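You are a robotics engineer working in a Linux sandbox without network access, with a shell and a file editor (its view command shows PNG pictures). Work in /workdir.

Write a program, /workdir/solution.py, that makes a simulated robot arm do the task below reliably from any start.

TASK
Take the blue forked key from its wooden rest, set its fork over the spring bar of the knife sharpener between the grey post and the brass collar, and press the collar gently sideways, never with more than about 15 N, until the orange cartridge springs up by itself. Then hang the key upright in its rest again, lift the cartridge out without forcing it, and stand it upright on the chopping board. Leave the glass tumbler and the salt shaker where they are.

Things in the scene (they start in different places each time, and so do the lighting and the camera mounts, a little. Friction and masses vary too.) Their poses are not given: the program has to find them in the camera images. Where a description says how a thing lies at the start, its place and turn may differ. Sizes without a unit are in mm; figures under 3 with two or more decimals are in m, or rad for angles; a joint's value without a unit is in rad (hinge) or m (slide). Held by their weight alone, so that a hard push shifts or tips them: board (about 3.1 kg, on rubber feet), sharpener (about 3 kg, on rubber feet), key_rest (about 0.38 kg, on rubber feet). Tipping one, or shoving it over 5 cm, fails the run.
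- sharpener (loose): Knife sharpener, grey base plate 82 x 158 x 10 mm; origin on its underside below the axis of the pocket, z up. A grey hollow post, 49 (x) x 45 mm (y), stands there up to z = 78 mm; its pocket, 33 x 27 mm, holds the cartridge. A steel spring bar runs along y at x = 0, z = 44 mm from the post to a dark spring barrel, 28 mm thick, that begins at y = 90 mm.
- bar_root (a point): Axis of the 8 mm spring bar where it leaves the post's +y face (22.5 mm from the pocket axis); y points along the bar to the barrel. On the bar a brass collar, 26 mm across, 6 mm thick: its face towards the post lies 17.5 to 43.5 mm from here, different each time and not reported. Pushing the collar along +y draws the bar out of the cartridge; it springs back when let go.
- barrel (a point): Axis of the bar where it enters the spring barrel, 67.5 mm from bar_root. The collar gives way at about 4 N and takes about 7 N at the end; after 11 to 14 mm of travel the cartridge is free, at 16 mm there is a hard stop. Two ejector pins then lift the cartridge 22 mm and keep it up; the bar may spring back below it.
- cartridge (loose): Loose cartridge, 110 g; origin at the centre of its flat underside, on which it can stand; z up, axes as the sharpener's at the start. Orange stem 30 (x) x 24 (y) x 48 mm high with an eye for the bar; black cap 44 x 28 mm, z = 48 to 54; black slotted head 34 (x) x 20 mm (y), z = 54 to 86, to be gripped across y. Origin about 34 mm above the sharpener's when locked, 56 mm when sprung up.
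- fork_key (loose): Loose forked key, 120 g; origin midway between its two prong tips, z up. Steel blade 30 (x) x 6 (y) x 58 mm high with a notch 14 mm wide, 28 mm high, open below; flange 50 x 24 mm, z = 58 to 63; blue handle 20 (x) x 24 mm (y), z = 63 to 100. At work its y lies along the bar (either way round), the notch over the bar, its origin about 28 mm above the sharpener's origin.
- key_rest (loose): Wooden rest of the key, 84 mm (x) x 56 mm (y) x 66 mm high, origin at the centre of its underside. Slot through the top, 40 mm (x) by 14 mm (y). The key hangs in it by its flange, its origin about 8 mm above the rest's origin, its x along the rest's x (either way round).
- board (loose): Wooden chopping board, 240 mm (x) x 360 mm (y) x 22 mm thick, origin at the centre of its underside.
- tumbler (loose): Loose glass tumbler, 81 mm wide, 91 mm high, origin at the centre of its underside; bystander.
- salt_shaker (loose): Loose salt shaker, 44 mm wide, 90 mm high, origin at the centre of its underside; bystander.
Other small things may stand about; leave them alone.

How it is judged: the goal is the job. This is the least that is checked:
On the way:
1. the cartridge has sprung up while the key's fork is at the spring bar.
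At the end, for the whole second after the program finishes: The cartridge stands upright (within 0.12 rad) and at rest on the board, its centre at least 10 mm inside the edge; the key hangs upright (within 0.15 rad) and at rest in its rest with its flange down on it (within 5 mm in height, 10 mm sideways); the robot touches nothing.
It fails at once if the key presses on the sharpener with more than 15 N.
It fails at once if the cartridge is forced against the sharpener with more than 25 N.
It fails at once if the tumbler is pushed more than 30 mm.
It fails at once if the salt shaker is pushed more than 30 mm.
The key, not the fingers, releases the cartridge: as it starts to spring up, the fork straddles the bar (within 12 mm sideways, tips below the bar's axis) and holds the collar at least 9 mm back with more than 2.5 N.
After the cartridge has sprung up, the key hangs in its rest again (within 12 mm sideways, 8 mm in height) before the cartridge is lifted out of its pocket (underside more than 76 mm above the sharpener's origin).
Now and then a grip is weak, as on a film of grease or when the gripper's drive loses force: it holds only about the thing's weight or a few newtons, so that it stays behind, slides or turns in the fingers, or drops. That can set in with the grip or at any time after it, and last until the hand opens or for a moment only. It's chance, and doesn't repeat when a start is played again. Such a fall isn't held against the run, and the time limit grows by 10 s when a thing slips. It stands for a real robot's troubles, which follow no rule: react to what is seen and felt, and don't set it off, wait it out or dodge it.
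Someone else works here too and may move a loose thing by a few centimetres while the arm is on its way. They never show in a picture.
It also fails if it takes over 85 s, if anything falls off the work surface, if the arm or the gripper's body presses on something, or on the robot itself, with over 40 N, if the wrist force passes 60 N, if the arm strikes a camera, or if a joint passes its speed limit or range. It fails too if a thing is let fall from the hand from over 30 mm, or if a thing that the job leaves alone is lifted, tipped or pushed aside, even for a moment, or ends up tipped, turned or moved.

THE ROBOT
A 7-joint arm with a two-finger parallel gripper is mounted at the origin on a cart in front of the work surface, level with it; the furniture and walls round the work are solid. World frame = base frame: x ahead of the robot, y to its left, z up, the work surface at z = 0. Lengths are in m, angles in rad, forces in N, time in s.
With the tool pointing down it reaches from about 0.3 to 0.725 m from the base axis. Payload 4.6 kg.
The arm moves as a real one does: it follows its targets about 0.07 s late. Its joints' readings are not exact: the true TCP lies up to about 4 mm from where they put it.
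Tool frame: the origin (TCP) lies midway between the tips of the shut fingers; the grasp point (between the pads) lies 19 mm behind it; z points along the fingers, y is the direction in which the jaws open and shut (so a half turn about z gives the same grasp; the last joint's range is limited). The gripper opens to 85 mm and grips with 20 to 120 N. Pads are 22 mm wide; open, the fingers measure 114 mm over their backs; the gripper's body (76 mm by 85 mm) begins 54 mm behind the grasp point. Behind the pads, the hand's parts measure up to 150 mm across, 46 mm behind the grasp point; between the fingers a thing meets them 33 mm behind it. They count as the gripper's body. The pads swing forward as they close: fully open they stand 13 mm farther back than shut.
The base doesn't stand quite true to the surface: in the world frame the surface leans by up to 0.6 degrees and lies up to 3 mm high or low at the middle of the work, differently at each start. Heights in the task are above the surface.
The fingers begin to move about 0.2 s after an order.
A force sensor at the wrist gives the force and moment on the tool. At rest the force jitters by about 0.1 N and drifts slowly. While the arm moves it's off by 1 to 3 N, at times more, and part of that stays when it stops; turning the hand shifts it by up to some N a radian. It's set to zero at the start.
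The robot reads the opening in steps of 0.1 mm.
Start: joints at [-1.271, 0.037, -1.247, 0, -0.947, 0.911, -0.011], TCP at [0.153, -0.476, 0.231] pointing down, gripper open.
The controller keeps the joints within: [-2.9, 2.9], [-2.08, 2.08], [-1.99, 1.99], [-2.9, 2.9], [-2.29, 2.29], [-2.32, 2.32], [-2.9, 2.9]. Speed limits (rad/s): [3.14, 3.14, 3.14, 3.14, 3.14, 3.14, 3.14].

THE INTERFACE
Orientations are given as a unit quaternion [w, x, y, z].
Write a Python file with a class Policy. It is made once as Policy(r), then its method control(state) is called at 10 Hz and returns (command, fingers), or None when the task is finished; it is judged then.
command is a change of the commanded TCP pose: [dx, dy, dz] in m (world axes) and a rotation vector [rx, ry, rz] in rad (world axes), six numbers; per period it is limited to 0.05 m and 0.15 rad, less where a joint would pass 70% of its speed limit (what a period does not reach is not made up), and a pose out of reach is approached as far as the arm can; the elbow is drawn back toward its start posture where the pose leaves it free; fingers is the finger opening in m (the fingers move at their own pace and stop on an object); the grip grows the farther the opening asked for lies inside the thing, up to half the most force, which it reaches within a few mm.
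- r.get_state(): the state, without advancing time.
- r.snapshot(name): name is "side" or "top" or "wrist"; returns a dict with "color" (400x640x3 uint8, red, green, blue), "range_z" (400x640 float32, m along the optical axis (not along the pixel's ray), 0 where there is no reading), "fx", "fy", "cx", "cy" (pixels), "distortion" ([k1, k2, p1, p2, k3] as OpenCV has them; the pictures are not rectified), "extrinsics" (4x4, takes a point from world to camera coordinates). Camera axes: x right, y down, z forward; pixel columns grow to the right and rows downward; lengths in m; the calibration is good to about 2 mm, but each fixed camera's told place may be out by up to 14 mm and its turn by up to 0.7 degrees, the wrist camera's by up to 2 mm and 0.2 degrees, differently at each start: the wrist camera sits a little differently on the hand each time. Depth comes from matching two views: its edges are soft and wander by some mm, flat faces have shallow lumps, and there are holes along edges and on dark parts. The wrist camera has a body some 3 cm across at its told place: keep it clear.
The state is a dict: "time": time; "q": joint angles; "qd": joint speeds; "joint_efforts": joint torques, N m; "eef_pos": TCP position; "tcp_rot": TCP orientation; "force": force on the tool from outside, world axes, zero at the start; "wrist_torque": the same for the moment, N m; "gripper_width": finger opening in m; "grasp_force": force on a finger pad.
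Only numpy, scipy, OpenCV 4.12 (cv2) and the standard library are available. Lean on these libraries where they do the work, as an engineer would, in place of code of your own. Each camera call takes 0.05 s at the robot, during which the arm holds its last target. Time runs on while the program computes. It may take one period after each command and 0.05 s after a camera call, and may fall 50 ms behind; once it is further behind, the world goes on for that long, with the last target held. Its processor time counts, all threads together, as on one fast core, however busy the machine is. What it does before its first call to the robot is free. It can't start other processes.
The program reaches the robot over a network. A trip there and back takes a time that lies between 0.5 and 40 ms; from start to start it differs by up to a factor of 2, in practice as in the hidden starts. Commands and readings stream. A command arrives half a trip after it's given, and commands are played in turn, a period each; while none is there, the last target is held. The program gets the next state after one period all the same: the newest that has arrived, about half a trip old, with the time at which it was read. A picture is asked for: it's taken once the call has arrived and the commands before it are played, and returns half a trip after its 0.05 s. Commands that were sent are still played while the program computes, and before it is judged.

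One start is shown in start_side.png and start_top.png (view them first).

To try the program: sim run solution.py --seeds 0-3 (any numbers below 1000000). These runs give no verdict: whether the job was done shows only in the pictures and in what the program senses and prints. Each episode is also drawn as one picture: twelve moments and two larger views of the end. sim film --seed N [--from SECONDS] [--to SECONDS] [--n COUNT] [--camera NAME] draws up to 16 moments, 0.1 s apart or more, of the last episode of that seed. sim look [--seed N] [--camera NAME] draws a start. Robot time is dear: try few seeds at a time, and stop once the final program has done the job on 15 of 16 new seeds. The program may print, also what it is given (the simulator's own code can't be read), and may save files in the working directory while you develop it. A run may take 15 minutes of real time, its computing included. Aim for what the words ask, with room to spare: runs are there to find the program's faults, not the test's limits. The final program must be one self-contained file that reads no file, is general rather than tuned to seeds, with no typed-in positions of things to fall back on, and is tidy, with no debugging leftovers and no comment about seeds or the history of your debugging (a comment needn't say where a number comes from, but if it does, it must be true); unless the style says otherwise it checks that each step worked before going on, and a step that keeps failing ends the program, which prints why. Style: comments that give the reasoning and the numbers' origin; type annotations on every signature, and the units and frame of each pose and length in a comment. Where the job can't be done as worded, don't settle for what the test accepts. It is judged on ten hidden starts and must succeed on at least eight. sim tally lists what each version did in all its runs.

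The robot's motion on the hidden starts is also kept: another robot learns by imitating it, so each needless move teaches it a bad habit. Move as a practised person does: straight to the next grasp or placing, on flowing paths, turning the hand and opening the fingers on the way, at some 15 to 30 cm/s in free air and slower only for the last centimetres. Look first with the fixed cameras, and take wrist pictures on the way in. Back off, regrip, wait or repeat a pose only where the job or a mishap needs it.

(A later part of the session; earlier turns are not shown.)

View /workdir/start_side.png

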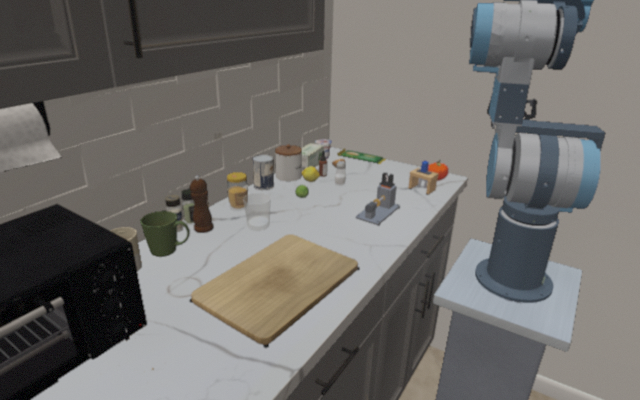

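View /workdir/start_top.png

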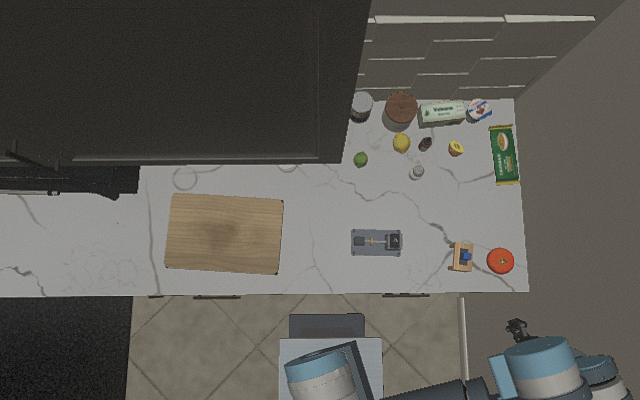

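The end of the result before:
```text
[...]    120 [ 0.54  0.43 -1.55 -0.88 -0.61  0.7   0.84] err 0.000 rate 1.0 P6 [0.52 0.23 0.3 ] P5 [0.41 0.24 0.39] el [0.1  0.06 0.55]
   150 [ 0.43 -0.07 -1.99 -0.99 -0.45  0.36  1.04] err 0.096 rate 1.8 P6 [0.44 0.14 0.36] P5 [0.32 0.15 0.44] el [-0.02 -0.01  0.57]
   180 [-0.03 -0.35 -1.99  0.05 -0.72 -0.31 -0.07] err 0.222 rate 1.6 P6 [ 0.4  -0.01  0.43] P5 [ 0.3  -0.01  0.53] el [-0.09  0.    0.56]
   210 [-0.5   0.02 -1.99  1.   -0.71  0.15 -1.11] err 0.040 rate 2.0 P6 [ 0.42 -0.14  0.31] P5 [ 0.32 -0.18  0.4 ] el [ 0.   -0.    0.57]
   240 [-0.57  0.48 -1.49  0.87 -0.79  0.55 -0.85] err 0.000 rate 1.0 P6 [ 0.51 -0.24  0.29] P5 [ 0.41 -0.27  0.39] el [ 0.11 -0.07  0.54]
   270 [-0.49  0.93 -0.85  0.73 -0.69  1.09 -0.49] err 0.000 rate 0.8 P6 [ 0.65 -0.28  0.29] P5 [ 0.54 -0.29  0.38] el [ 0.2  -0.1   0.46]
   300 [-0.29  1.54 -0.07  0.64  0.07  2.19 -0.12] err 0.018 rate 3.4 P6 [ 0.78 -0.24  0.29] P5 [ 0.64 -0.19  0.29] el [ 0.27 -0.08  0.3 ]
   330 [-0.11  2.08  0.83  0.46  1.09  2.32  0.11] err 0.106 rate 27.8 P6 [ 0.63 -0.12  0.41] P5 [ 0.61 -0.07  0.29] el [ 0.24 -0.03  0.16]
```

```bash
cd /workdir; cp solution.py v1.py; python3 - <<'E'
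s=open('solution.py').read()
def rep(a,b):
    global s
    assert s.count(a)==1,(s.count(a),a); s=s.replace(a,b)
def between(a,b,new):
    global s
    i=s.index(a); j=s.index(b,i) if b else len(s); s=s[:i]+new+s[j:]
BAR="# ----------------------------------------------------------------------------\n"
s='''"""Unlock a knife sharpener's cartridge with a forked key and stand it on the chopping board.

The top camera gives rough places. Wrist pictures, taken on the way in, refine
them by fitting box models to colour edges and depth. The held thing is fitted in
the same picture as its target, so the errors of camera mount and joint readings
cancel, and a slip in the fingers shows. A thing that falls is searched for,
picked up at a slant and stood upright again by turning the hand.

Lengths are in m, angles in rad and forces in N unless a comment says otherwise.
"""

'''+s
rep("from scipy.spatial.transform","from scipy.spatial import cKDTree\nfrom scipy.spatial.transform")
rep("Generator, Iterable, Optional","Generator, Optional")
rep("MM = 1e-3\n",'''MM = 1e-3


class Mishap(Exception):
    """A step did not work; the message says why."""

''')
between("        # The relief: heights","        grid = np.array(list(itertools.product(xs, ys)))",'''        self.corners = np.array([c for box in self.boxes for c in itertools.product(*box)])
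        # The relief: heights over the footprint and to both sides of each box's edges,
        # leaving out screened places.
        xs, ys = (np.unique(np.r_[np.linspace(spans.min(), spans.max(), 10)[1:-1],
                                  (spans[..., None] + np.array([-2, -0.6, 0.6, 2]) * spacing).ravel()])
                  for spans in (self.boxes[:, 0], self.boxes[:, 1]))
''')
rep('''    def visible(self''','''    def distance(self, points: Array) -> Array:
        """Distance (m) from points (..., 3; the thing's frame, m) to it; 0 inside."""
        points = points[..., None, :]
        return np.linalg.norm(points - np.clip(points, self.solids[..., 0], self.solids[..., 1]), axis=-1).min(-1)

    def visible(self''')
rep("(abs(offset) < 1.5))","(abs(edge_error) < snug))")
rep("        # At least a third","        snug = max(1.2 * MM, 1.5 * slack / reach)  # real edges are rounded, and pixels are coarse\n        # At least a third")
between("        found = fit_model(view, model, search_model","        fit = max(fit, found",'''        start = search_model(view, model, guess, 90 * MM)
        cell = int(model.spacing * view.matrix[0, 0] / view.project(start[None, :3, 3])[1][0])  # px
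        start = fit_model(view, model, start, STANDING, (2 * cell + 4, cell + 4, cell + 4)).pose
        found = fit_model(view, model, start, free)
''')
rep('''    return fit


'''+BAR+"# The things.",'''    return fit


def locate_fallen(view: View, model: Model, marked: Array, mark: Array, floor: float) -> Optional[Fit]:
    """Best fit of a thing that may lie any way, above the level `floor` (m, world).

    `marked` masks the colour of its part whose centre is `mark` (m, thing's frame).
    Each such spot is tried in many attitudes against the depth, and the likeliest are refined.
    """
    attitudes = Rotation.from_euler("ZXZ", list(itertools.product(
        range(0, 360, 15), (0, 15, 30, 45, 60, 75, 90, 100), range(0, 180, 30))), degrees=True).as_matrix()
    faces = model.faces[::len(model.faces) // 90]
    offsets = (faces[:, 0] - mark) @ attitudes.transpose(0, 2, 1)
    normals = faces[:, 1] @ attitudes.transpose(0, 2, 1)
    lowest = ((model.corners - mark) @ attitudes.transpose(0, 2, 1))[..., 2].min(1)
    fits, cloud = [], view.cloud(2)
    for blob in blobs(marked[::2, ::2] & (view.depth[::2, ::2] > 0), 20):
        centre = np.median(cloud[blob], axis=0)
        sight = (view.eye - centre) / np.linalg.norm(view.eye - centre)
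        centre -= 11 * MM * sight  # from the part's face to its middle
        pixels, depth = view.project((centre + offsets).reshape(-1, 3))
        gap = view.depth_at(pixels.reshape(len(offsets), -1, 2)) - depth.reshape(len(offsets), -1)
        facing = normals @ sight > 0.3
        merit = ((abs(gap) < 5 * MM) * facing).sum(1) - ((gap > 8 * MM) * facing).sum(1)
        merit = np.where(centre[2] + lowest > floor - 8 * MM, merit / np.maximum(facing.sum(1), 1), -1)
        for i in np.argsort(-merit)[:10]:
            if merit[i] > 0:
                start = make_pose(centre - attitudes[i] @ mark, attitudes[i])
                fits.append(fit_model(view, model, fit_model(view, model, start, LOOSE, (12, 9, 7)).pose, LOOSE))
    return max(fits, key=lambda f: f.outline + f.faces, default=None)


'''+BAR+"# The things.")
rep("about 10 mm wide","about 13 mm wide")
s=s.replace("(-17, -5, -10","(-17, -6.5, -10").replace("(5, 17, -10","(6.5, 17, -10")
rep("GOOD_SCORE = 0.6\n",'''GOOD_SCORE = 0.6  # right fits score 0.75 to 1, wrong ones mostly under 0.5 (measured)


@dataclass(frozen=True, eq=False)
class Thing:
    """A thing that gets carried. Lengths in m, in its own frame."""
    name: str
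    model: Model
    shoulder: float  # z at which the part to be gripped begins
    widths: tuple[float, float]  # of that part across x and across y
    mark: Array  # centre of its coloured part
    has_colour: Callable[[Array, Array, Array], Array]  # from red, green and blue


THE_KEY = Thing("key", KEY, 63 * MM, (20 * MM, 24 * MM), np.array([0, 0, 82 * MM]),
                lambda red, green, blue: (blue > 1.6 * red) & (blue > 1.2 * green) & (blue > 40))
THE_CARTRIDGE = Thing("cartridge", CARTRIDGE, 54 * MM, (34 * MM, 20 * MM), np.array([0, 0, 24 * MM]),
                      lambda red, green, blue: (red > 1.55 * green) & (red > 2.2 * blue) & (red > 45))


def grip_width(thing: Thing, grasp: Array) -> float:
    """Finger opening (m) on a thing for a tool pose in the thing's frame."""
    return thing.widths[int(abs(grasp[1, 1]) > 0.5)]


def slanted_grasps(thing: Thing) -> list[Array]:
    """Tool poses (thing's frame) across either width, slanted about the jaws' axis by up to 100 degrees."""
    grasps = []
    for quarter, slant, depth in itertools.product(range(4), np.radians(range(-100, 101, 10)), (6 * MM, 0, -4 * MM)):
        rotation = turn("z", quarter * np.pi / 2) @ DOWN @ turn("y", slant)
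        # The corner of the 22 mm pad stays 5 mm off the shoulder; `depth` takes the tips past the axis.
        z = thing.shoulder + 5 * MM + 11 * MM * abs(np.sin(slant))
        if depth == 0 or abs(slant) > 0.5:
            grasps.append(make_pose((*(depth * rotation[:2, 2]), z), rotation))
    return grasps
''')
rep("GRIP_WIDTH = 20 * MM  # of both the key's handle and the cartridge's head\n","")
between("def find_overhang(",None,'''def find_cabinet(view: View) -> Array:
    """World position (m) of the lower near right corner of the wall cabinet, from the top camera."""
    points = view.cloud(3).reshape(-1, 3)
    x, y, z = points.T
    front = points[(x > 0.45) & (x < 0.75) & (abs(y) < 0.4) & (z > 0.45) & (z < 0.9)]
    if len(front) < 50:
        return np.full(3, 10.0)  # nothing hangs within reach
    return np.percentile(front, 0.3, axis=0) - (0, 0, 30 * MM)  # its lower edge is seen at a graze


'''+open('/dev/stdin').read() if False else '''def find_cabinet(view: View) -> Array:
    """World position (m) of the lower near right corner of the wall cabinet, from the top camera."""
    points = view.cloud(3).reshape(-1, 3)
    x, y, z = points.T
    front = points[(x > 0.45) & (x < 0.75) & (abs(y) < 0.4) & (z > 0.45) & (z < 0.9)]
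    if len(front) < 50:
        return np.full(3, 10.0)  # nothing hangs within reach
    return np.percentile(front, 0.3, axis=0) - (0, 0, 30 * MM)  # its lower edge is seen at a graze


''')
open('part1.py','w').write(s)
E
cat > part2.py <<'E'
# ----------------------------------------------------------------------------
# Motion. "Coords" are a tool pose in the world as six numbers: x, y, z (m), the
# hand's lean as a level rotation vector (rad), and its yaw (rad).
# ----------------------------------------------------------------------------

PERIOD = 0.1  # s
CRUISE_SPEED = 0.19  # mean m/s of a stroke, which peaks at pi/2 times that: 30 cm/s
TURN_SPEED = 0.85  # mean rad/s, for a peak below the limit of 0.15 rad a period
CABINET_MARGIN = 20 * MM  # about the top camera's error at that height

# The arm, from its joint readings and its outline in the fixed cameras.
SHOULDER = np.array([0, 0, 0.296])  # m, world
HAND_LENGTH, WRIST_LINK = 0.368, 0.14  # m from the TCP to joint 6, and on to joint 5
# Spheres round the hand and its camera: centre (tool frame) and radius, m.
HAND = np.array([(0, 28, -14, 12), (0, -28, -14, 12), (0, 42, -55, 22), (0, -42, -55, 22), (0, 0, -110, 48),
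                 (0, 0, -160, 48), (80, 17, -145, 28), (45, 8, -165, 30), (0, 0, -220, 38), (0, 0, -290, 38)]) * MM


def rotation_of(coords: Array) -> Array:
    """Tool orientations (..., 3, 3), world, of coords (..., 6)."""
    lean = Rotation.from_rotvec(coords[..., 3:] * (1, 1, 0))
    return (lean * Rotation.from_rotvec(coords[..., 3:] * (0, 0, 1))).as_matrix() @ DOWN


def coords_of(pose: Array) -> Array:
    """Coords of a tool pose (world), with the yaw that lies in the last joint's range."""
    up = -pose[:3, 2]
    lean = np.array([-up[1], up[0], 0]) / np.sinc(np.arccos(np.clip(up[2], -1, 1)) / np.pi)
    yaw = yaw_of(Rotation.from_rotvec(-lean).as_matrix() @ pose[:3, :3])
    wrist = pose[:3, 3] + HAND_LENGTH * up
    bearing = np.arctan2(wrist[1], wrist[0])  # the last joint is at zero for this yaw
    return np.r_[pose[:3, 3], lean[:2], bearing + wrap(yaw - bearing, 2 * np.pi)]


def slant_of(pose: Array) -> float:
    """Angle (rad) between a tool's z and its parent frame's -z."""
    return np.pi - lean_of(pose)


def at_height(coords: Array, z: float) -> Array:
    """The same coords at the height z (m, world)."""
    return np.r_[coords[:2], z, coords[3:]]


def level_gap(move: Array) -> float:
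    """Size (m) of a change of coords without its height; a turn counts at a lever of 0.1 m."""
    return float(max(np.linalg.norm(move[:2]), 0.1 * np.linalg.norm(move[3:])))


def wrist_spheres(coords: Array) -> tuple[Array, Array]:
    """Centres (n, 5, 3; world) and radii, m, of spheres round the housings of joints 6 and 5."""
    up = -rotation_of(coords)[:, :, 2]
    sixth = coords[:, :3] + HAND_LENGTH * up
    reach = np.linalg.norm(sixth[:, :2], axis=1, keepdims=True)
    outward = sixth * (1, 1, 0) / reach
    right = np.cross(outward, up)
    right /= np.linalg.norm(right, axis=1, keepdims=True)
    bend = 0.55 + 1.5 * (reach - 0.4)  # rad that the link leans back, as the controller sets it (measured)
    fifth = sixth + WRIST_LINK * (np.cos(bend) * (0, 0, 1) - np.sin(bend) * outward)
    centres = [sixth + s * right for s in (0.015, 0.06, 0.1)] + [fifth + s * right for s in (-0.05, 0.02)]
    return np.stack(centres, axis=1), np.array([0.055] * 3 + [0.07] * 2)


def cabinet_room(coords: Array, cabinet: Array) -> Array:
    """Room (m) between the wrist and the cabinet with that corner (world, m), for coords (n, 6)."""
    centres, radii = wrist_spheres(coords)
    return (np.linalg.norm(np.maximum(cabinet - centres, 0), axis=2) - radii).min(1)


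def route(start: Array, goal: Array, cabinet: Array) -> tuple[float, Array]:
    """Least bow (m) towards the robot that keeps a move off the cabinet, and coords along that move."""
    phase = np.linspace(0, np.pi, 15)[:, None]
    line = start + (goal - start) * (0.5 - 0.5 * np.cos(phase))
    wanted = min(CABINET_MARGIN, cabinet_room(line[[0, -1]], cabinet).min() - 3 * MM)
    for bow in np.arange(0, 0.15, 0.015):
        bowed = line - bow * np.sin(phase) ** 2 * np.eye(6)[0]
        if cabinet_room(bowed, cabinet).min() > wanted:
            break
    return float(bow), bowed


@dataclass
class Stroke:
    """One eased piece of motion: a change of coords over some periods."""
    move: Array
    ticks: int
    done: int  # negative while it waits to begin

    @property
    def share(self) -> float:
        return 0.5 - 0.5 * np.cos(np.pi * np.clip(self.done / self.ticks, 0, 1))


class Path:
    """The commanded coords as a sum of strokes.

    Overlapping strokes round off corners and take in corrections without a stop.
    """

    def __init__(self, coords: Array) -> None:
        self.now = self.end = coords  # commanded so far; where the strokes under way lead
        self.strokes: list[Stroke] = []

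    @property
    def pose(self) -> Array:
        """Commanded tool pose, world."""
        return make_pose(self.now[:3], rotation_of(self.now))

    @property
    def ticks_left(self) -> int:
        return max((s.ticks - s.done for s in self.strokes), default=0)

    def add(self, move: Sequence[float], speed: float, least: int = 3, delay: int = 0) -> Stroke:
        """Add a change of coords, or a shift (m), at a mean speed (m/s), over at least `least` periods."""
        move = np.r_[move, np.zeros(6 - len(move))]
        # Leaning swings the whole wrist, so it goes more slowly than yawing.
        seconds = max(np.linalg.norm(move[:3]) / speed, np.linalg.norm(move[3:] * (1.6, 1.6, 1)) / TURN_SPEED)
        self.strokes.append(Stroke(move, max(least, int(np.ceil(seconds / PERIOD))), -delay))
        self.end = self.end + move
        return self.strokes[-1]

    def steer(self, goal: Array, speed: float = CRUISE_SPEED, least: int = 3) -> Stroke:
        """Head for a tool pose (world), leaving the height alone."""
        return self.add(at_height(coords_of(goal) - self.end, 0.0), speed, least)

    def lift_to(self, z: float, speed: float = CRUISE_SPEED, least: int = 3, delay: int = 0) -> None:
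        """Head for the height z (m, world), leaving the rest alone."""
        self.add((0, 0, z - self.end[2]), speed, least, delay)

    def halt(self) -> None:
        """Drop what is left of the strokes."""
        self.end, self.strokes = self.now, []

    def advance(self) -> Array:
        """The next period's command: shift (m) and rotation vector (rad), world axes."""
        for stroke in self.strokes:
            stroke.done += 1
        self.strokes = [s for s in self.strokes if s.done < s.ticks]
        before, self.now = self.now, self.end - sum((1 - s.share) * s.move for s in self.strokes)
        return np.r_[(self.now - before)[:3],
                     Rotation.from_matrix(rotation_of(self.now) @ rotation_of(before).T).as_rotvec()]


# ----------------------------------------------------------------------------
# Planning the pick-up of a fallen thing
# ----------------------------------------------------------------------------

TURN_HEIGHT = 0.22  # m, world: with the TCP here a held thing clears everything however it is turned
FINGER_SPARE = 13 * MM  # on each side of what is to be gripped


@dataclass
class Plan:
    """How to pick a fallen thing up and put it down."""
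    merit: float
    grasp: Array  # tool pose, thing's frame
    seat: Array  # where the thing is put, world pose


class Planner:
    """Weighs grasps by the room that hand and wrist have on the whole way."""

    def __init__(self, thing: Thing, start: Array, clutter: Array, solids: Sequence[tuple[Model, Array]],
                 floor: float, cabinet: Array) -> None:
        """Start coords; clutter points, solids' poses, the counter's level and the cabinet's corner (world, m)."""
        self.thing, self.start, self.floor, self.cabinet = thing, start, floor, cabinet
        self.clutter = cKDTree(clutter)
        self.solids = [(model, np.linalg.inv(pose)) for model, pose in solids]
        self.grasps = slanted_grasps(thing)

    def free_space(self, points: Array) -> Array:
        """Distance (m) from world points (..., 3) to the nearest obstacle."""
        return np.min([points[..., 2] - self.floor, self.clutter.query(points, distance_upper_bound=0.1)[0],
                       *(model.distance(apply(inverse, points)) for model, inverse in self.solids)], axis=0)

    def room(self, start: Array, tool: Array) -> float:
        """Least margin (m) from start coords, over at the turning height and down to a tool pose (world)."""
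        goal = coords_of(tool)
        above = at_height(goal, TURN_HEIGHT)
        coords = np.r_[route(at_height(start, TURN_HEIGHT), above, self.cabinet)[1], np.linspace(above, goal, 7)]
        rotations = rotation_of(coords)
        hand = coords[:, None, :3] + HAND[:, :3] @ rotations.transpose(0, 2, 1)
        wrist, radii = wrist_spheres(coords)
        sixth = coords[:, :3] - HAND_LENGTH * rotations[:, :, 2]
        # The elbow's range keeps joint 6 between these distances from the shoulder, farther out when slanted.
        span = np.linalg.norm(sixth - SHOULDER, axis=1)
        nearest = 0.36 + 0.11 * np.linalg.norm(coords[:, 3:5], axis=1)
        twist = abs(coords[:, 5] - np.arctan2(sixth[:, 1], sixth[:, 0]))  # rad, about the last joint's angle
        return float(min((self.free_space(hand) - HAND[:, 3]).min(), (self.free_space(wrist) - radii).min(),
                         cabinet_room(coords, self.cabinet).min(), (span - nearest).min(), (0.78 - span).min(),
                         0.1 * (2.7 - twist).min()))

    def best(self, pose: Array, seats: Sequence[Array], steepest: float) -> Optional[Plan]:
        """Best way to take the thing from a world pose to one of the seats, slanting at most `steepest` rad."""
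        best = None
        for grasp in self.grasps:
            pick = pose @ grasp
            if slant_of(pick) > steepest or abs(pick[2, 1]) > 0.5:
                continue
            puts = [(seat, seat @ grasp) for seat in seats if slant_of(seat @ grasp) < steepest]
            half = grip_width(self.thing, grasp) / 2
            tips = np.array(list(itertools.product((-11 * MM, 11 * MM), (-half - 18 * MM, -half, half, half + 18 * MM),
                                                   (0,))))
            if not puts or self.free_space(apply(pick, tips)).min() < 3 * MM:
                continue
            room, there = self.room(self.start, pick), coords_of(pick)
            depth = grasp[:2, 3] @ grasp[:2, 2]  # a deeper grip holds better
            for seat, put in puts:
                turning = abs(there[5] - self.start[5]) + abs(coords_of(put)[5] - there[5])
                merit = 30 * depth - slant_of(pick) ** 2 - slant_of(put) ** 2 - 0.05 * turning
                if room > 0 and (best is None or merit + 1 > best.merit):
                    least = min(room, self.room(there, put))
                    merit += min(least / (25 * MM), 1.0)
                    if least > 0 and (best is None or merit > best.merit):
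                        best = Plan(merit, grasp, seat)
        return best

    def upright(self, pose: Array, seats: Sequence[Array]) -> Optional[Plan]:
        """From a world pose straight to a seat. Lying to upright is a quarter turn, shared between both ends."""
        return self.best(pose, seats, np.radians(56))

    def lay_out(self, pose: Array, spots: Sequence[Array], seats: Sequence[Array]) -> Optional[Plan]:
        """From a world pose to lying at one of the spots (world, m), headed so that `upright` can follow."""
        roll = 0.0 if abs(pose[2, 0]) < abs(pose[2, 1]) else np.pi / 2  # stay on the side it lies on
        options = []
        for spot, heading in itertools.product(spots, np.radians(range(0, 360, 30))):
            twins = []
            for half_turn in (0, np.pi):  # the things are symmetric
                rotation = turn("z", heading) @ turn("x", np.pi / 2) @ turn("z", roll + half_turn)
                place = spot - rotation @ (0, 0, self.thing.shoulder)
                twins.append(make_pose(place - (0, 0, (self.thing.model.corners @ rotation[2]).min()), rotation))
            onward = self.upright(twins[0], seats)
            if onward is not None:
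                options.append((onward.merit, twins))
        for _, twins in sorted(options, key=lambda option: -option[0]):
            plan = self.best(pose, twins, np.radians(40))
            if plan is not None:
                return plan
        return None


# ----------------------------------------------------------------------------
# The job. Steps are generators that yield once per control period.
# ----------------------------------------------------------------------------

Step = Generator[None, None, None]
Goal = Callable[[], Array]  # a tool pose (world), worked out afresh from what was last seen
Sight = Callable[[View], bool]  # updates poses from a picture; says whether it could

OPEN_WIDTH = 20 * MM + 2 * FINGER_SPARE  # for both the key's handle and the cartridge's head
FIRM_GRIP = 25.0  # N; a sound grip reads about 60
TRIES = 4


@dataclass
class Grip:
    """A thing in the hand."""
    thing: Thing
    grasp: Array  # intended tool pose, thing's frame
    pose: Array  # the thing in the tool frame, as the wrist camera sees it
    width: float  # finger opening at the last look, m
    heading: float = 0.0  # rad about z that the thing is turned on its seat
    trusted: bool = True  # fit to press the collar

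    @property
    def slide(self) -> float:
        """How far (m) the thing has slid towards the fingertips."""
        return float((self.pose @ self.grasp)[2, 3])


class Policy:
    """Unlocks the cartridge with the key, hangs the key up and stands the cartridge on the board."""

    def __init__(self, r: Any) -> None:
        self.robot = r
        self.state = r.get_state()
        self.path = Path(coords_of(self.tool))
        self.fingers = OPEN_WIDTH
        self.top = View(r.snapshot("top"))
        self.mount = np.linalg.inv(self.tool) @ View(r.snapshot("wrist")).pose  # camera in the tool frame
        self.squint = 0.0  # m along tool y at which the wrist camera sees the middle of the jaws
        self.rest = self.sharpener = self.board = self.key = self.cartridge = np.eye(4)  # world poses
        self.surveyed: list[Array] = []  # rest, sharpener and board as the top camera had them
        self.collar = COLLAR_RANGE[0]  # y of the collar's face, m, sharpener frame
        self.cabinet = find_cabinet(self.top)
        self.grip: Optional[Grip] = None
        self.astray: Optional[Thing] = None  # a thing that left the hand and is not accounted for
        self.fallen = np.eye(4)  # its world pose, when last seen
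        self.sprung = self.placed = False
        self.steps = self.job()

    def control(self, state: dict[str, Any]) -> Optional[tuple[Array, float]]:
        """One period: a change of the tool pose (m, rad; world axes) and the finger opening (m)."""
        self.state = state
        try:
            next(self.steps)
        except StopIteration:
            return None
        except Mishap as mishap:
            print(f"Stopped: {mishap}")
            return None
        return self.path.advance(), self.fingers

    # -- Sensing --------------------------------------------------------------

    @property
    def tool(self) -> Array:
        """Measured tool pose, world."""
        rotation = Rotation.from_quat(self.state["tcp_rot"], scalar_first=True)
        return make_pose(self.state["eef_pos"], rotation.as_matrix())

    @property
    def force(self) -> Array:
        """Wrist force, N, world axes. Its zero wanders, so only short-term changes count."""
        return np.asarray(self.state["force"], float)

    @property
    def stirred(self) -> bool:
        """Whether the opening has changed since the last look, as it does when a held thing slides."""
        return self.grip is not None and abs(self.state["gripper_width"] - self.grip.width) > 0.25 * MM

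    @property
    def overhang(self) -> float:
        """How far (m) the held thing reaches below the TCP."""
        if self.grip is None:
            return 0.0
        return float(self.path.now[2] - apply(self.path.pose @ self.grip.pose, self.grip.thing.model.corners)[:, 2].min())

    def look(self) -> View:
        """Take a wrist picture, and see in it how a held thing sits in the hand."""
        view = View(self.robot.snapshot("wrist"))
        if self.grip is not None:
            self.see_grip(view, self.grip)
        return view

    def see_grip(self, view: View, grip: Grip) -> None:
        """Update the held thing's pose in the tool frame."""
        tool, model = view.pose @ np.linalg.inv(self.mount), grip.thing.model
        free = np.r_[1, 1, 1, abs(grip.grasp[:3, 1]).round()]  # flat pads let it turn about the jaws' axis only
        best = fit_model(view, model, tool @ grip.pose, free)
        for swing, slide in itertools.product((0, -0.2, 0.2, -0.45, 0.45, -0.8, 0.8), (0, 9 * MM, 18 * MM)):
            if best.score > 0.7:
                break
            pivot = shift(0, self.squint, -10 * MM) @ make_pose((0, 0, 0), turn("y", swing))  # between the pads
            guess = tool @ shift(0, 0, slide) @ pivot @ shift(0, 0, 10 * MM) @ np.linalg.inv(grip.grasp)
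            fit = fit_model(view, model, fit_model(view, model, guess, free, (16, 12)).pose, free)
            best = fit if fit.score > best.score + 0.05 else best
        grip.width = self.state["gripper_width"]
        if best.score < 0.45:
            grip.trusted = False
            raise Mishap(f"the {grip.thing.name} cannot be made out in the hand")
        grip.pose = np.linalg.inv(tool) @ best.pose
        offset = grip.pose @ grip.grasp  # the intended grasp in the actual one
        self.squint = float(offset[1, 3])  # the jaws centre what they hold
        # A small slip is allowed for; a larger one leaves too little of the handle between the pads.
        grip.trusted &= grip.slide < 12 * MM and lean_of(offset) < 0.1

    def see_rest(self, view: View) -> bool:
        fit = locate(view, REST, self.rest)
        if fit.score > GOOD_SCORE:
            self.rest = fit.pose
        return fit.score > GOOD_SCORE

    def see_hung_key(self, view: View) -> bool:
        """The key has some play in its slot, so it is fitted by itself."""
        if not self.see_rest(view):
            return False
        self.key = self.rest @ shift(0, 0, HANG_HEIGHT)
        fit = fit_model(view, HUNG_KEY, fit_model(view, HUNG_KEY, self.key, STANDING, (12, 9)).pose, STANDING)
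        if fit.score < GOOD_SCORE or abs((fit.pose - self.key)[2, 3]) > 3 * MM:
            return False
        self.key = fit.pose
        return True

    def see_sharpener(self, view: View) -> bool:
        fit = locate(view, SHARPENER, self.sharpener)
        if fit.score > GOOD_SCORE:
            self.sharpener = fit.pose
        return fit.score > GOOD_SCORE

    def see_collar(self, view: View) -> bool:
        collar = find_collar(view, self.sharpener) if self.see_sharpener(view) else None
        self.collar = collar or self.collar
        return collar is not None

    def see_sprung_cartridge(self, view: View) -> bool:
        """Gripping it just where it stands puts no side load on the pocket."""
        if not self.see_sharpener(view):
            return False
        self.cartridge = self.sharpener @ shift(0, 0, SPRUNG_HEIGHT)
        fit = fit_model(view, CARTRIDGE_TOP, self.cartridge, np.array([1, 1, 1, 0, 0, 0.0]), (5, 3, 3, 2))
        if fit.score < 0.4 or np.linalg.norm((fit.pose - self.cartridge)[:3, 3]) > 5 * MM:
            return False
        self.cartridge = fit.pose
        return True

    def see_board(self, view: View) -> bool:
        fit = locate(view, BOARD, self.board, LOOSE)  # over its size the surface's lean matters
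        if fit.score > GOOD_SCORE:
            self.board = fit.pose
        return fit.score > GOOD_SCORE

    def see_fallen(self, view: View) -> bool:
        """Follow the stray thing, or search the picture for it by its colour."""
        thing = self.astray
        fit = fit_model(view, thing.model, self.fallen, LOOSE)
        if fit.score < 0.7:
            marked = thing.has_colour(*view.color.astype(np.float32).transpose(2, 0, 1))
            found = locate_fallen(view, thing.model, marked, thing.mark, self.sharpener[2, 3])
            if found is not None and found.score > fit.score:
                fit = found
                if fit.pose[:3, 0] @ self.fallen[:3, 0] < 0:  # of its two like poses, keep the one in use
                    fit.pose = fit.pose @ make_pose((0, 0, 0), turn("z", np.pi))
        if fit.score > 0.55:
            self.fallen = fit.pose
        return fit.score > 0.55

    def grasp_pose(self, thing: Array, grasp: Array) -> Array:
        """Tool pose (world) for a grasp (thing's frame) on a world pose seen by the wrist camera."""
        return thing @ grasp @ shift(0, -self.squint, 0)

    def carry_pose(self, seat: Array) -> Array:
        """Tool pose (world) that brings the held thing onto a seat (world pose)."""
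        return seat @ make_pose((0, 0, 0), turn("z", self.grip.heading)) @ np.linalg.inv(self.grip.pose)

    def board_seat(self) -> Array:
        """World pose for the cartridge: towards the board's nearest corner, well inside its edges."""
        base = apply(np.linalg.inv(self.board), np.zeros(3))[:2]
        for margin in (65 * MM, 55 * MM, 45 * MM, 35 * MM):  # less only to keep the wrist off the cabinet
            inside = BOARD.boxes[0, :2, 1] - margin
            place = apply(self.board, np.array([*np.clip(base, -inside, inside), BOARD_HEIGHT]))
            if cabinet_room(np.array([[*place[:2], 0.14, 0, 0, 0]]), self.cabinet)[0] > CABINET_MARGIN:
                break
        return make_pose(place, turn("z", yaw_of(self.sharpener)))  # turned as in its pocket

    def stands_on_board(self, pose: Array) -> bool:
        """Whether a world pose of the cartridge is upright with all of its foot on the board."""
        place = apply(np.linalg.inv(self.board), pose[:3, 3])
        return bool(lean_of(pose) < 0.09 and abs(place[2] - BOARD_HEIGHT) < 6 * MM
                    and np.all(abs(place[:2]) < BOARD.boxes[0, :2, 1] - 22 * MM))

    # -- Moves ----------------------------------------------------------------

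    def tick(self, zero: Optional[Array] = None, limit: float = np.inf) -> Step:
        """Let a period pass, watching the grip, and the force against a zero (N, world axes)."""
        before = self.force
        yield
        grip = self.grip
        if grip is not None:
            grip.trusted &= self.state["grasp_force"] > FIRM_GRIP or self.stirred
            if self.state["gripper_width"] < grip_width(grip.thing, grip.grasp) - 5 * MM:
                self.astray, self.fallen, self.grip = grip.thing, self.tool @ grip.pose, None
                raise Mishap(f"the {grip.thing.name} slid out of the fingers")
        if zero is not None and np.linalg.norm(self.force - zero) > limit:
            raise Mishap("something is in the way")
        if self.path.ticks_left and np.linalg.norm(self.force) > np.linalg.norm(before) + 20.0:
            raise Mishap("the hand bumped into something")

    def finish(self, early: int = 0, limit: float = np.inf) -> Step:
        """Follow the path until `early` periods before its end, unless the force changes by `limit` N."""
        zero = self.force
        while self.path.ticks_left > early:
            yield from self.tick(zero, limit)

    def within(self, gap: float) -> bool:
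        """Whether the level part of the path has at most `gap` (m) to go."""
        return level_gap(self.path.end - self.path.now) <= gap

    def rise(self, clear: float, top: float, speed: float = 0.16) -> Step:
        """Start rising by `top` (m) and return once risen by `clear` (m), so the next move joins on."""
        z = self.path.end[2]
        self.path.lift_to(z + top, speed, 5)
        while self.path.now[2] < z + clear:
            yield from self.tick()

    def lift_out(self, rim: float, top: float, speed: float) -> Step:
        """Lift the held thing's lowest point towards `top`; return once it is seen above `rim` (world z, m)."""
        zero = self.force
        for _ in range(TRIES):
            overhang = self.overhang
            self.path.lift_to(max(top + overhang, self.path.end[2]), speed, 5)
            while self.path.now[2] - overhang < rim:
                yield from self.tick(zero, 12.0)  # it binds
            self.look()
            if self.path.now[2] - self.overhang > rim - 2 * MM:
                return
        raise Mishap(f"the {self.grip.thing.name} keeps sliding")

    def set_out(self, goal: Array) -> Stroke:
        """Start the level move to a tool pose (world), bowed towards the robot if the cabinet is near."""
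        bow, _ = route(self.path.end, at_height(coords_of(goal), self.path.end[2]), self.cabinet)
        transit = self.path.steer(goal)
        if bow > 0:
            half = transit.ticks // 2
            self.path.add((-bow, 0, 0), CRUISE_SPEED, half)
            self.path.add((bow, 0, 0), CRUISE_SPEED, half, delay=half)
        return transit

    def travel(self, goal: Goal, see: Sight, name: str, above: float, glide: float) -> Step:
        """Move to `above` (m) over the goal, sinking only in the last `glide` (m), and look on the way."""
        transit = self.set_out(goal())
        z = goal()[2, 3] + above
        if z > self.path.end[2]:
            self.path.lift_to(z, least=5)
        else:
            share = max(0.0, 1 - glide / max(level_gap(transit.move), MM))
            delay = int(transit.ticks * np.arccos(1 - 2 * share) / np.pi)  # inverse of the easing
            self.path.lift_to(z, 0.12, transit.ticks - delay, delay)
        gaps = [55 * MM, 12 * MM, MM, MM]  # where to look, until the target has been seen
        while gaps:
            while not (self.within(gaps[0]) or self.stirred):
                yield from self.tick()
            view, seen = self.look(), False
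            if self.within(gaps[0]):
                seen = see(view)
                gaps.pop(0)
            self.path.steer(goal(), least=max(3, transit.ticks - transit.done))
            if goal()[2, 3] + above > self.path.end[2] + 3 * MM:  # the held thing has slid down
                self.path.lift_to(goal()[2, 3] + above)
            yield from self.tick()
            if seen:
                return
        raise Mishap(f"the wrist camera does not show the {name}")

    def line_up(self, goal: Goal, see: Sight, name: str, above: float, room: float = np.inf) -> Step:
        """Take the last look while slowing down `above` (m) the goal, where there is `room` (m) to correct."""
        while not self.within(12 * MM):
            yield from self.tick()
        if abs(goal()[2, 3] + above - self.path.end[2]) > 5 * MM:
            self.path.lift_to(goal()[2, 3] + above, 0.12)
        for _ in range(TRIES):
            yield from self.finish(2, 12.0)
            seen = see(self.look())
            error = level_gap(coords_of(goal()) - self.path.end)
            if error > room:
                raise Mishap(f"the {name} is no longer where it was")
            self.path.steer(goal(), 0.1)
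            if seen and error < 4 * MM:
                return
            yield from self.tick()
        raise Mishap(f"cannot line up with the {name}")

    def close_on(self, thing: Thing, grasp: Array) -> Step:
        """Close the fingers on a thing, with `grasp` in its frame; a grip that feels weak is taken again."""
        width = grip_width(thing, grasp)
        for _ in range(2):
            self.fingers = width - 8 * MM  # well inside the thing, for the full grip
            for _ in range(9):  # 0.2 s to start and 0.2 s to close, twice over
                yield from self.tick()
                if self.state["grasp_force"] > 2 * FIRM_GRIP and abs(self.state["gripper_width"] - width) < 3 * MM:
                    seen_as = shift(0, self.squint, 0) @ np.linalg.inv(grasp)
                    self.grip, self.astray = Grip(thing, grasp, seen_as, self.state["gripper_width"]), None
                    return
            yield from self.open_fingers(width)
        raise Mishap(f"the fingers get no firm hold on the {thing.name}")

    def open_fingers(self, width: float) -> Step:
        """Open the fingers until they are clear of a thing of that width (m)."""
        self.fingers = max(OPEN_WIDTH, width + 2 * FINGER_SPARE)
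        for _ in range(10):
            yield from self.tick()
            if self.state["gripper_width"] > width + 4 * MM:
                return
        raise Mishap("the fingers do not open")

    def take(self, thing: Thing, pose: Callable[[], Array], grasp: Array, see: Sight, glide: float) -> Step:
        """Go to a standing thing at a world pose and grip it from above, with `grasp` in its frame."""
        def goal() -> Array:
            return self.grasp_pose(pose(), grasp)

        above = thing.model.corners[:, 2].max() - grasp[2, 3] + 13 * MM  # the fingertips clear its top
        self.fingers = OPEN_WIDTH
        yield from self.travel(goal, see, thing.name, above, glide)
        yield from self.line_up(goal, see, thing.name, above)
        self.path.lift_to(goal()[2, 3], 0.08)
        yield from self.finish(2, 12.0)  # the fingers start 0.2 s after the order
        yield from self.close_on(thing, grasp)

    def put(self, seat: Callable[[], Array], see: Sight, name: str, above: float, glide: float) -> Step:
        """Carry the held thing to a seat (world pose), feel for it from `above` (m) and let go."""
        def goal() -> Array:
            return self.carry_pose(seat())

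        yield from self.travel(goal, see, name, above, glide)
        yield from self.line_up(goal, see, name, above)
        self.path.lift_to(goal()[2, 3] + 2 * MM, 0.07, 5)
        yield from self.finish(0, 9.0)
        zero = self.force
        for _ in range(10):
            self.path.add((0, 0, -0.5 * MM), 1.0, 1)  # contact is stiff: some 25 N a mm (measured)
            yield from self.tick()
            if (self.force - zero)[2] > 2.5:
                self.path.add((0, 0, 0.5 * MM), 1.0, 1)  # takes back the step still under way
                break
        else:  # a weak grip gives way without a felt touch
            self.look()
            if self.path.end[2] - goal()[2, 3] > 2 * MM:
                raise Mishap(f"the {self.grip.thing.name} does not come down on the {name}")
        grip, self.grip = self.grip, None
        self.astray, self.fallen = grip.thing, self.tool @ grip.pose  # until it is seen in its place
        yield from self.open_fingers(grip_width(grip.thing, grip.grasp))

    # -- Steps ----------------------------------------------------------------

    def take_key(self) -> Step:
        yield from self.take(THE_KEY, lambda: self.key, KEY_GRASP, self.see_hung_key, 0.2)
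        z = self.rest[2, 3]
        yield from self.lift_out(z + REST_HEIGHT - 5 * MM, z + 0.14, 0.16)

    def unlock(self) -> Step:
        """Set the fork over the bar, press the collar until the cartridge is up, and withdraw."""
        def goal() -> Array:
            if not self.grip.trusted:
                raise Mishap("the key has slipped too far to press with")
            # 4 mm off the collar leaves at least 7 mm to the post.
            return self.carry_pose(self.sharpener @ shift(0, self.collar - BLADE_HALF - 4 * MM, FORK_HEIGHT))

        yield from self.travel(goal, self.see_collar, "collar", 112 * MM, 0.0)  # tips 20 mm over the cartridge
        yield from self.line_up(goal, self.see_collar, "collar", 57 * MM, 8 * MM)  # tips 7 mm over the post
        self.path.lift_to(goal()[2, 3], 0.06)
        yield from self.finish(2, 7.0)
        yield from self.press_collar()
        self.path.add(-self.sharpener[:3, 1] * max(self.collar_travel() + 2 * MM, 0.0), 0.04)  # ease it back
        yield from self.finish(1)
        head = self.sharpener[2, 3] + SPRUNG_HEIGHT + CARTRIDGE_HEIGHT
        yield from self.lift_out(head - 5 * MM, head + 20 * MM, 0.16)
        if not self.sprung:
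            self.grip.trusted = False  # a fresh grip before the next try
            raise Mishap("the cartridge did not spring up")

    def collar_travel(self) -> float:
        """How far (m) the blade, as commanded, stands past the collar's face at rest."""
        level = BAR_HEIGHT - FORK_HEIGHT
        touching = np.array(list(itertools.product((0,), (-BLADE_HALF, BLADE_HALF), (level - 10 * MM, level + 10 * MM))))
        return float(apply(np.linalg.inv(self.sharpener) @ self.path.pose @ self.grip.pose, touching)[:, 1].max()
                     - self.collar)

    def press_collar(self) -> Step:
        """Press in one gentle stroke and hold until the cartridge is seen to be up."""
        along, zero = self.sharpener[:3, 1], self.force
        target = 15.2 * MM  # arm and pads yield about 1.2 mm (measured), leaving the 14 mm that free it

        def push() -> float:
            return float((zero - self.force) @ along)

        for _ in range(10):
            start = self.collar_travel()
            self.path.add(along * (target - start), 0.018, 1)
            yield from self.tick()
            # 10 N is the hard stop; no 4 N preload after 5 mm is a key turning in the fingers.
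            while self.path.ticks_left and push() < 10.0 and (push() > 2.2 or self.collar_travel() < max(start, 0) + 5 * MM):
                yield from self.tick()
            self.path.halt()
            yield from self.tick()
            rise = cartridge_rise(self.look(), self.sharpener)
            self.sprung = rise > SPRUNG_HEIGHT - LOCKED_HEIGHT - 4 * MM
            if self.sprung or (rise < 3 * MM and not self.grip.trusted):
                return
            if rise < 3 * MM and push() < 9.0:
                target = max(target, self.collar_travel() + 0.5 * MM)
            else:
                target = self.collar_travel() - 0.3 * MM * (push() > 10.0)

    def hang_key(self) -> Step:
        # The last look is with the tips 10 mm over the slot.
        yield from self.put(lambda: self.rest @ shift(0, 0, HANG_HEIGHT), self.see_rest, "key rest", 68 * MM, 70 * MM)
        slanted = slant_of(self.path.pose) > 0.3
        yield from self.rise(70 * MM if slanted else 35 * MM, 90 * MM if self.sprung or slanted else 50 * MM)
        if not self.see_hung_key(self.look()):
            raise Mishap("the key does not hang in its rest")
        self.astray = None

    def take_cartridge(self) -> Step:
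        self.cartridge = self.sharpener @ shift(0, 0, SPRUNG_HEIGHT)
        yield from self.take(THE_CARTRIDGE, lambda: self.cartridge, CARTRIDGE_GRASP, self.see_sprung_cartridge, 40 * MM)
        rim = self.sharpener[2, 3] + POST_HEIGHT
        yield from self.lift_out(rim + 2 * MM, rim + 20 * MM, 0.05)  # slowly, since the pocket is snug

    def place_cartridge(self) -> Step:
        yield from self.put(self.board_seat, self.see_board, "board", 20 * MM, 70 * MM)
        yield from self.rise(38 * MM, 45 * MM, 0.1)
        if not (self.see_fallen(self.look()) and self.stands_on_board(self.fallen)):
            raise Mishap("the cartridge does not stand on the board")
        self.astray, self.placed = None, True
        yield from self.finish()

    # -- Recovery -------------------------------------------------------------

    def back_off(self) -> Step:
        """After a mishap, rise until the hand and what it holds clear the sprung cartridge."""
        self.path.halt()
        if self.grip is None and self.fingers < OPEN_WIDTH:
            yield from self.open_fingers(self.state["gripper_width"])
        self.path.lift_to(max(0.16 + self.overhang, self.path.now[2]), 0.12)
        yield from self.finish()
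        yield from self.tick()
        if np.linalg.norm((self.tool - self.path.pose)[:3, 3]) > 5 * MM:  # the arm could not follow
            self.path = Path(coords_of(self.tool))

    def search(self) -> Step:
        """Look for the stray thing from above: where it left the hand, then to either side."""
        thing, yaw = self.astray, self.path.end[5]
        lost = self.fallen[:2, 3]
        # A picture covers some 0.25 m along the tool's x, and more across it.
        for step in (0.0, -0.17, 0.17):
            place = lost + step * np.array([np.cos(yaw), np.sin(yaw)])
            coords = np.array([[*place * np.clip(np.linalg.norm(place), 0.38, 0.68) / np.linalg.norm(place),
                                TURN_HEIGHT, 0, 0, yaw]])
            while cabinet_room(coords, self.cabinet)[0] < CABINET_MARGIN:
                coords[0, 0] -= 10 * MM
            self.path.lift_to(TURN_HEIGHT, 0.12)
            yield from self.finish(4)
            self.set_out(make_pose(coords[0, :3], rotation_of(coords[0])))
            yield from self.finish()
            view = self.look()
            if (self.see_hung_key if thing is THE_KEY else self.see_sprung_cartridge)(view):
                self.astray = None  # it fell back into its place
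                return
            if self.see_fallen(view):
                self.see_sharpener(view)
                self.see_board(view)
                return
        raise Mishap(f"the {thing.name} is nowhere to be seen")

    def planner(self) -> Planner:
        """A planner for the stray thing, with the clutter and walls that the top camera saw."""
        points = self.top.cloud(3).reshape(-1, 3)
        points = points[(points[:, 0] > 0.3) & (points[:, 2] > 35 * MM)]  # neither the robot nor the counter
        for model, pose in zip((REST, SHARPENER, BOARD), self.surveyed):
            points = points[model.distance(apply(np.linalg.inv(pose), points)) > 30 * MM]
        # That camera's error is the smaller of the shifts it seems to have: one thing may have been moved.
        points[:, :2] += min(((now - then)[:2, 3] for now, then in zip((self.rest, self.sharpener), self.surveyed)),
                             key=np.linalg.norm)
        # What the cabinet hides from that camera counts as filled.
        hidden = Model([(0, 300, 0, 600, 0, 200)], spacing=0.1), shift(self.cabinet[0] + 70 * MM, self.cabinet[1], 0)
        points = points[~np.all(points > self.cabinet - (30 * MM, 30 * MM, 0.4), axis=1)]  # its blurred edges
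        rest = REST_BODY if self.astray is THE_KEY else REST_WITH_KEY
        solids = [(rest, self.rest), (SHARPENER, self.sharpener), (BOARD, self.board), hidden]
        return Planner(self.astray, self.path.end, points, solids, self.sharpener[2, 3], self.cabinet)

    def fetch(self) -> Step:
        """Find the stray thing and pick it up so that it can be put in its place."""
        thing = self.astray
        yield from self.search()
        if self.astray is None:
            return
        if thing is THE_CARTRIDGE and self.stands_on_board(self.fallen):
            self.astray, self.placed = None, True
            return
        home = self.rest @ shift(0, 0, HANG_HEIGHT) if thing is THE_KEY else self.board_seat()
        seats = [home @ make_pose((0, 0, 0), turn("z", heading))
                 for heading in np.radians(range(0, 360, 180 if thing is THE_KEY else 30))]
        planner = self.planner()
        direct = planner.upright(self.fallen, seats)
        # If it points a way in which the hand cannot slant, it is first laid out on the free board.
        side = np.sign(self.board[1, 1])
        spots = [apply(self.board, np.array([-side * 35, -side * y, 22]) * MM) for y in (90, 10)]
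        plan = direct or planner.lay_out(self.fallen, spots, seats)
        if plan is None:
            raise Mishap(f"the hand has no room to pick up the {thing.name}")
        yield from self.pick_up(thing, plan.grasp)
        if direct:
            self.grip.heading = yaw_of(np.linalg.inv(home) @ plan.seat)
        else:
            on_board = np.linalg.inv(self.board) @ plan.seat
            yield from self.put(lambda: self.board @ on_board, self.see_board, "board", 20 * MM, 30 * MM)

    def pick_up(self, thing: Thing, grasp: Array) -> Step:
        """Grip the stray thing with `grasp` (its frame) and lift it to the turning height."""
        def goal() -> Array:
            return self.grasp_pose(self.fallen, grasp)

        self.fingers = grip_width(thing, grasp) + 2 * FINGER_SPARE
        yield from self.travel(goal, self.see_fallen, thing.name, 45 * MM, 15 * MM)
        yield from self.line_up(goal, self.see_fallen, thing.name, 45 * MM, 20 * MM)
        self.path.lift_to(goal()[2, 3] + 5 * MM, 0.06)
        yield from self.finish(0, 9.0)
        zero, floor = self.force, goal()[2, 3]
        while self.path.now[2] > floor and (self.force - zero)[2] < 3.0:  # the tips come close to the counter
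            self.path.add((0, 0, -0.7 * MM), 1.0, 1)
            yield from self.tick()
        if self.path.now[2] > floor:
            self.path.add((0, 0, 2 * MM), 1.0, 2)
        yield from self.close_on(thing, grasp)
        self.grip.trusted = False  # a key is hung up and taken afresh
        z = self.path.now[2] - self.overhang
        yield from self.lift_out(z + 25 * MM, z + 35 * MM, 0.06)
        self.path.lift_to(max(TURN_HEIGHT, self.path.end[2]), 0.14)
        yield from self.finish(3)

    def next_step(self) -> Callable[[], Step]:
        """What is to be done now, given what is in the hand and what has been done."""
        if self.grip is None:
            if self.astray is not None:
                return self.fetch
            return self.take_cartridge if self.sprung else self.take_key
        if self.grip.thing is THE_CARTRIDGE:
            return self.place_cartridge
        return self.unlock if self.grip.trusted and not self.sprung else self.hang_key

    def job(self) -> Step:
        """Run the steps; after a mishap back off and go on from how things then stand."""
        self.surveyed = self.rest, self.sharpener, self.board = survey(self.top)
        self.key = self.rest @ shift(0, 0, HANG_HEIGHT)
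        failures: Counter[str] = Counter()
        shaken = False
        while not self.placed:
            step = self.back_off if shaken else self.next_step()
            try:
                yield from step()
                shaken = False
            except Mishap as mishap:
                failures[step.__name__] += 1
                if failures[step.__name__] == TRIES:
                    raise Mishap(f"{step.__name__} failed {TRIES} times; last: {mishap}") from mishap
                print(f"{self.state['time']:.1f} s, {step.__name__}: {mishap}")
                shaken = True
E
python3 - <<'E'
s=open('/workdir/part1.py').read()
s=s.replace("# The plate begins 30 mm","""REST_BODY = Model([(-42, 42, -28, 28, 0, 66)], spacing=20 * MM)  # these two serve as obstacles only
REST_WITH_KEY = Model([(-42, 42, -28, 28, 0, 71), (-10, 10, -12, 12, 71, 108)], spacing=20 * MM)
# The plate begins 30 mm""")
open('/workdir/solution.py','w').write(s+open('/workdir/part2.py').read())
E
rm part1.py part2.py vis.py body.py
cat > t4.py <<'E'
from ov import *
import time
np.set_printoptions(precision=1,suppress=True,linewidth=200)
for f in sorted(glob.glob('data/st*')): print(find_cabinet(View(pickle.load(open(f,'rb'))['top']))*1000,end='')
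print()
for f in sorted(glob.glob('data/run*')):
    log,pics=pickle.load(open(f,'rb')); o=[]
    _,_,bo=survey(View(pics[0]))
    for p in pics:
        if p['name']!='wrist' or p['grip'] is None: continue
        v=View(p); T=v.pose@np.linalg.inv(p['mount'])
        l=min(log,key=lambda l:abs(l['time']-p['t']))
        if 'cartridge' in l['stack']:
            a=fit_model(v,CARTRIDGE,T@shift(0,p['grip'][1,3],0)@np.linalg.inv(CARTRIDGE_GRASP),np.array([1,1,1,0,1,0]))
            t=time.process_time(); b=locate(v,BOARD,bo,LOOSE); t=time.process_time()-t
            print(f"  cart {a.outline:.2f} {a.faces:.2f} {np.degrees(lean_of(a.pose)):.1f} board {b.pose[:3,3]*1000} {b.outline:.2f} {b.faces:.2f} {t:.3f}")
        else:
            a=fit_model(v,KEY,T@p['grip'],np.array([1,1,1,1,0,0])); o.append(round(a.score,2))
    print(f,o)
    v=View(pics[-1]); t=time.process_time(); a=locate_fallen(v,CARTRIDGE,THE_CARTRIDGE.has_colour(*v.color.astype(np.float32).transpose(2,0,1)),THE_CARTRIDGE.mark,0); print('  fallen',a and (a.pose[:3,3]*1000,lean_of(a.pose),a.outline,a.faces),time.process_time()-t)
E
OMP_NUM_THREADS=1 python3 t4.py;  OMP_NUM_THREADS=1 python3 t1.py 2>&1 | head -9
```

```text
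[589.1 -16.4 484.4][577.7  -1.  461.2][573.9 -23.3 484.1][588.4 -21.3 478.4][575.4  -6.1 459.6][582.7 -19.8 453.5][583.2 -19.3 450.5][572.5 -20.  488.7]
  cart 0.93 0.85 0.6 board [435.6 277.2  -3.2] 0.82 0.99 0.039
  cart 0.96 0.88 0.3 board [436.7 278.   -3.2] 0.85 0.97 0.038
  cart 0.96 0.91 0.2 board [436.6 278.   -3.1] 0.87 0.99 0.036
data/run_2185869_1391.pk [0.92, 0.91, 0.89, 0.89, 0.95, 0.93, 0.94, 0.93, 0.93, 0.91, 0.93, 0.94, 0.92, 0.92, 0.9]
  fallen (array([403.7, 176.3,   6.3]), 1.1238130102768562, 0.18571428571428572, 0.5142857142857142) 0.09480411599999994
  cart 0.93 0.89 0.4 board [560.1 295.4  -2.8] 1.00 1.00 0.010
  cart 0.91 0.90 0.8 board [559.3 295.   -2.8] 0.48 0.98 0.039
data/run_2190341_1757.pk [0.93, 0.94, 0.94, 0.92, 0.92, 0.93, 0.93, 0.94]
  fallen (array([498.8, 141.5,   6.6]), 0.22373321245110542, 0.16923076923076924, 0.5568181818181818) 0.0854332390000001
  cart 0.93 0.92 0.3 board [458.4 318.8  -2.2] 0.84 0.97 0.036
  cart 0.90 0.92 0.2 board [442.9 319.5  -1.8] 0.44 0.96 0.036
data/run_2190459_1760.pk [0.89, 0.89, 0.92, 0.91, 0.95, 0.92, 0.93, 0.92, 0.94, 0.93, 0.93, 0.93, 0.94, 0.94]
  fallen None 0.03620898000000006
  cart 0.92 0.91 0.5 board [427.5 244.9  -2.7] 0.90 1.00 0.033
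  cart 0.87 0.91 0.3 board [408.6 234.1  -2.4] 0.86 0.98 0.035
  cart 0.92 0.91 2.9 board [408.3 233.9  -2.6] 0.80 0.98 0.036
  cart 0.91 0.93 3.3 board [408.6 233.7  -2.6] 0.85 0.99 0.035
  cart 0.91 0.90 3.6 board [408.5 232.8  -2.1] 0.69 0.93 0.034
  cart 0.91 0.92 3.6 board [408.7 234.   -2.5] 0.91 0.98 0.037
data/run_2190461_1759.pk [0.89, 0.93, 0.92, 0.93, 0.93, 0.92, 0.93, 0.93, 0.93]
  fallen (array([382.2, 121.8,  11.7]), 0.16750489485825518, 0.2318840579710145, 0.4132231404958678) 0.056987745000000256
  cart 0.96 0.92 0.7 board [419.8 326.7   0.9] 0.90 1.00 0.008
  cart 0.97 0.91 0.3 board [415.5 327.    1. ] 0.87 0.94 0.034
data/run_2190797_1758.pk [0.86, 0.85, 0.9, 0.91, 0.91, 0.91, 0.92, 0.91, 0.93, 0.93, 0.91, 0.92]
  fallen (array([383. , 212.3,  12. ]), 0.19494339624731685, 0.29927007299270075, 0.5034013605442177) 0.11926950499999966
0.117 [(array([ 547.98, -329.64]), -16), (array([ 459.71, -127.56]), -21), (array([441.94, 257.59]), -4)]
0.096 [(array([ 452.48, -437.55]), -6), (array([ 578.92, -177.62]), 22), (array([430.65, 292.05]), -3)]
0.098 [(array([ 541.37, -432.29]), 0), (array([ 487.01, -204.91]), 4), (array([437.99, 392.97]), -3)]
0.104 [(array([ 498.9, -341.8]), -25), (array([ 471.36, -120.69]), -25), (array([439.45, 430.56]), -2)]
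0.095 [(array([ 453.15, -392.24]), -2), (array([ 506.41, -178.42]), -23), (array([553.6 , 294.97]), 1)]
0.091 [(array([ 530.28, -337.49]), -12), (array([471.25, -21.93]), -11), (array([446.7 , 363.72]), -7)]
0.096 [(array([ 454.71, -408.24]), 17), (array([ 606.01, -191.95]), -5), (array([419.44, 318.36]), 0)]
0.092 [(array([ 470.46, -373.03]), -12), (array([ 430.8 , -121.36]), -14), (array([466.  , 376.81]), 7)]
0 0.064 [ 468.53 -458.81   -1.32] 2.58 0.0 0.88 0.97
```

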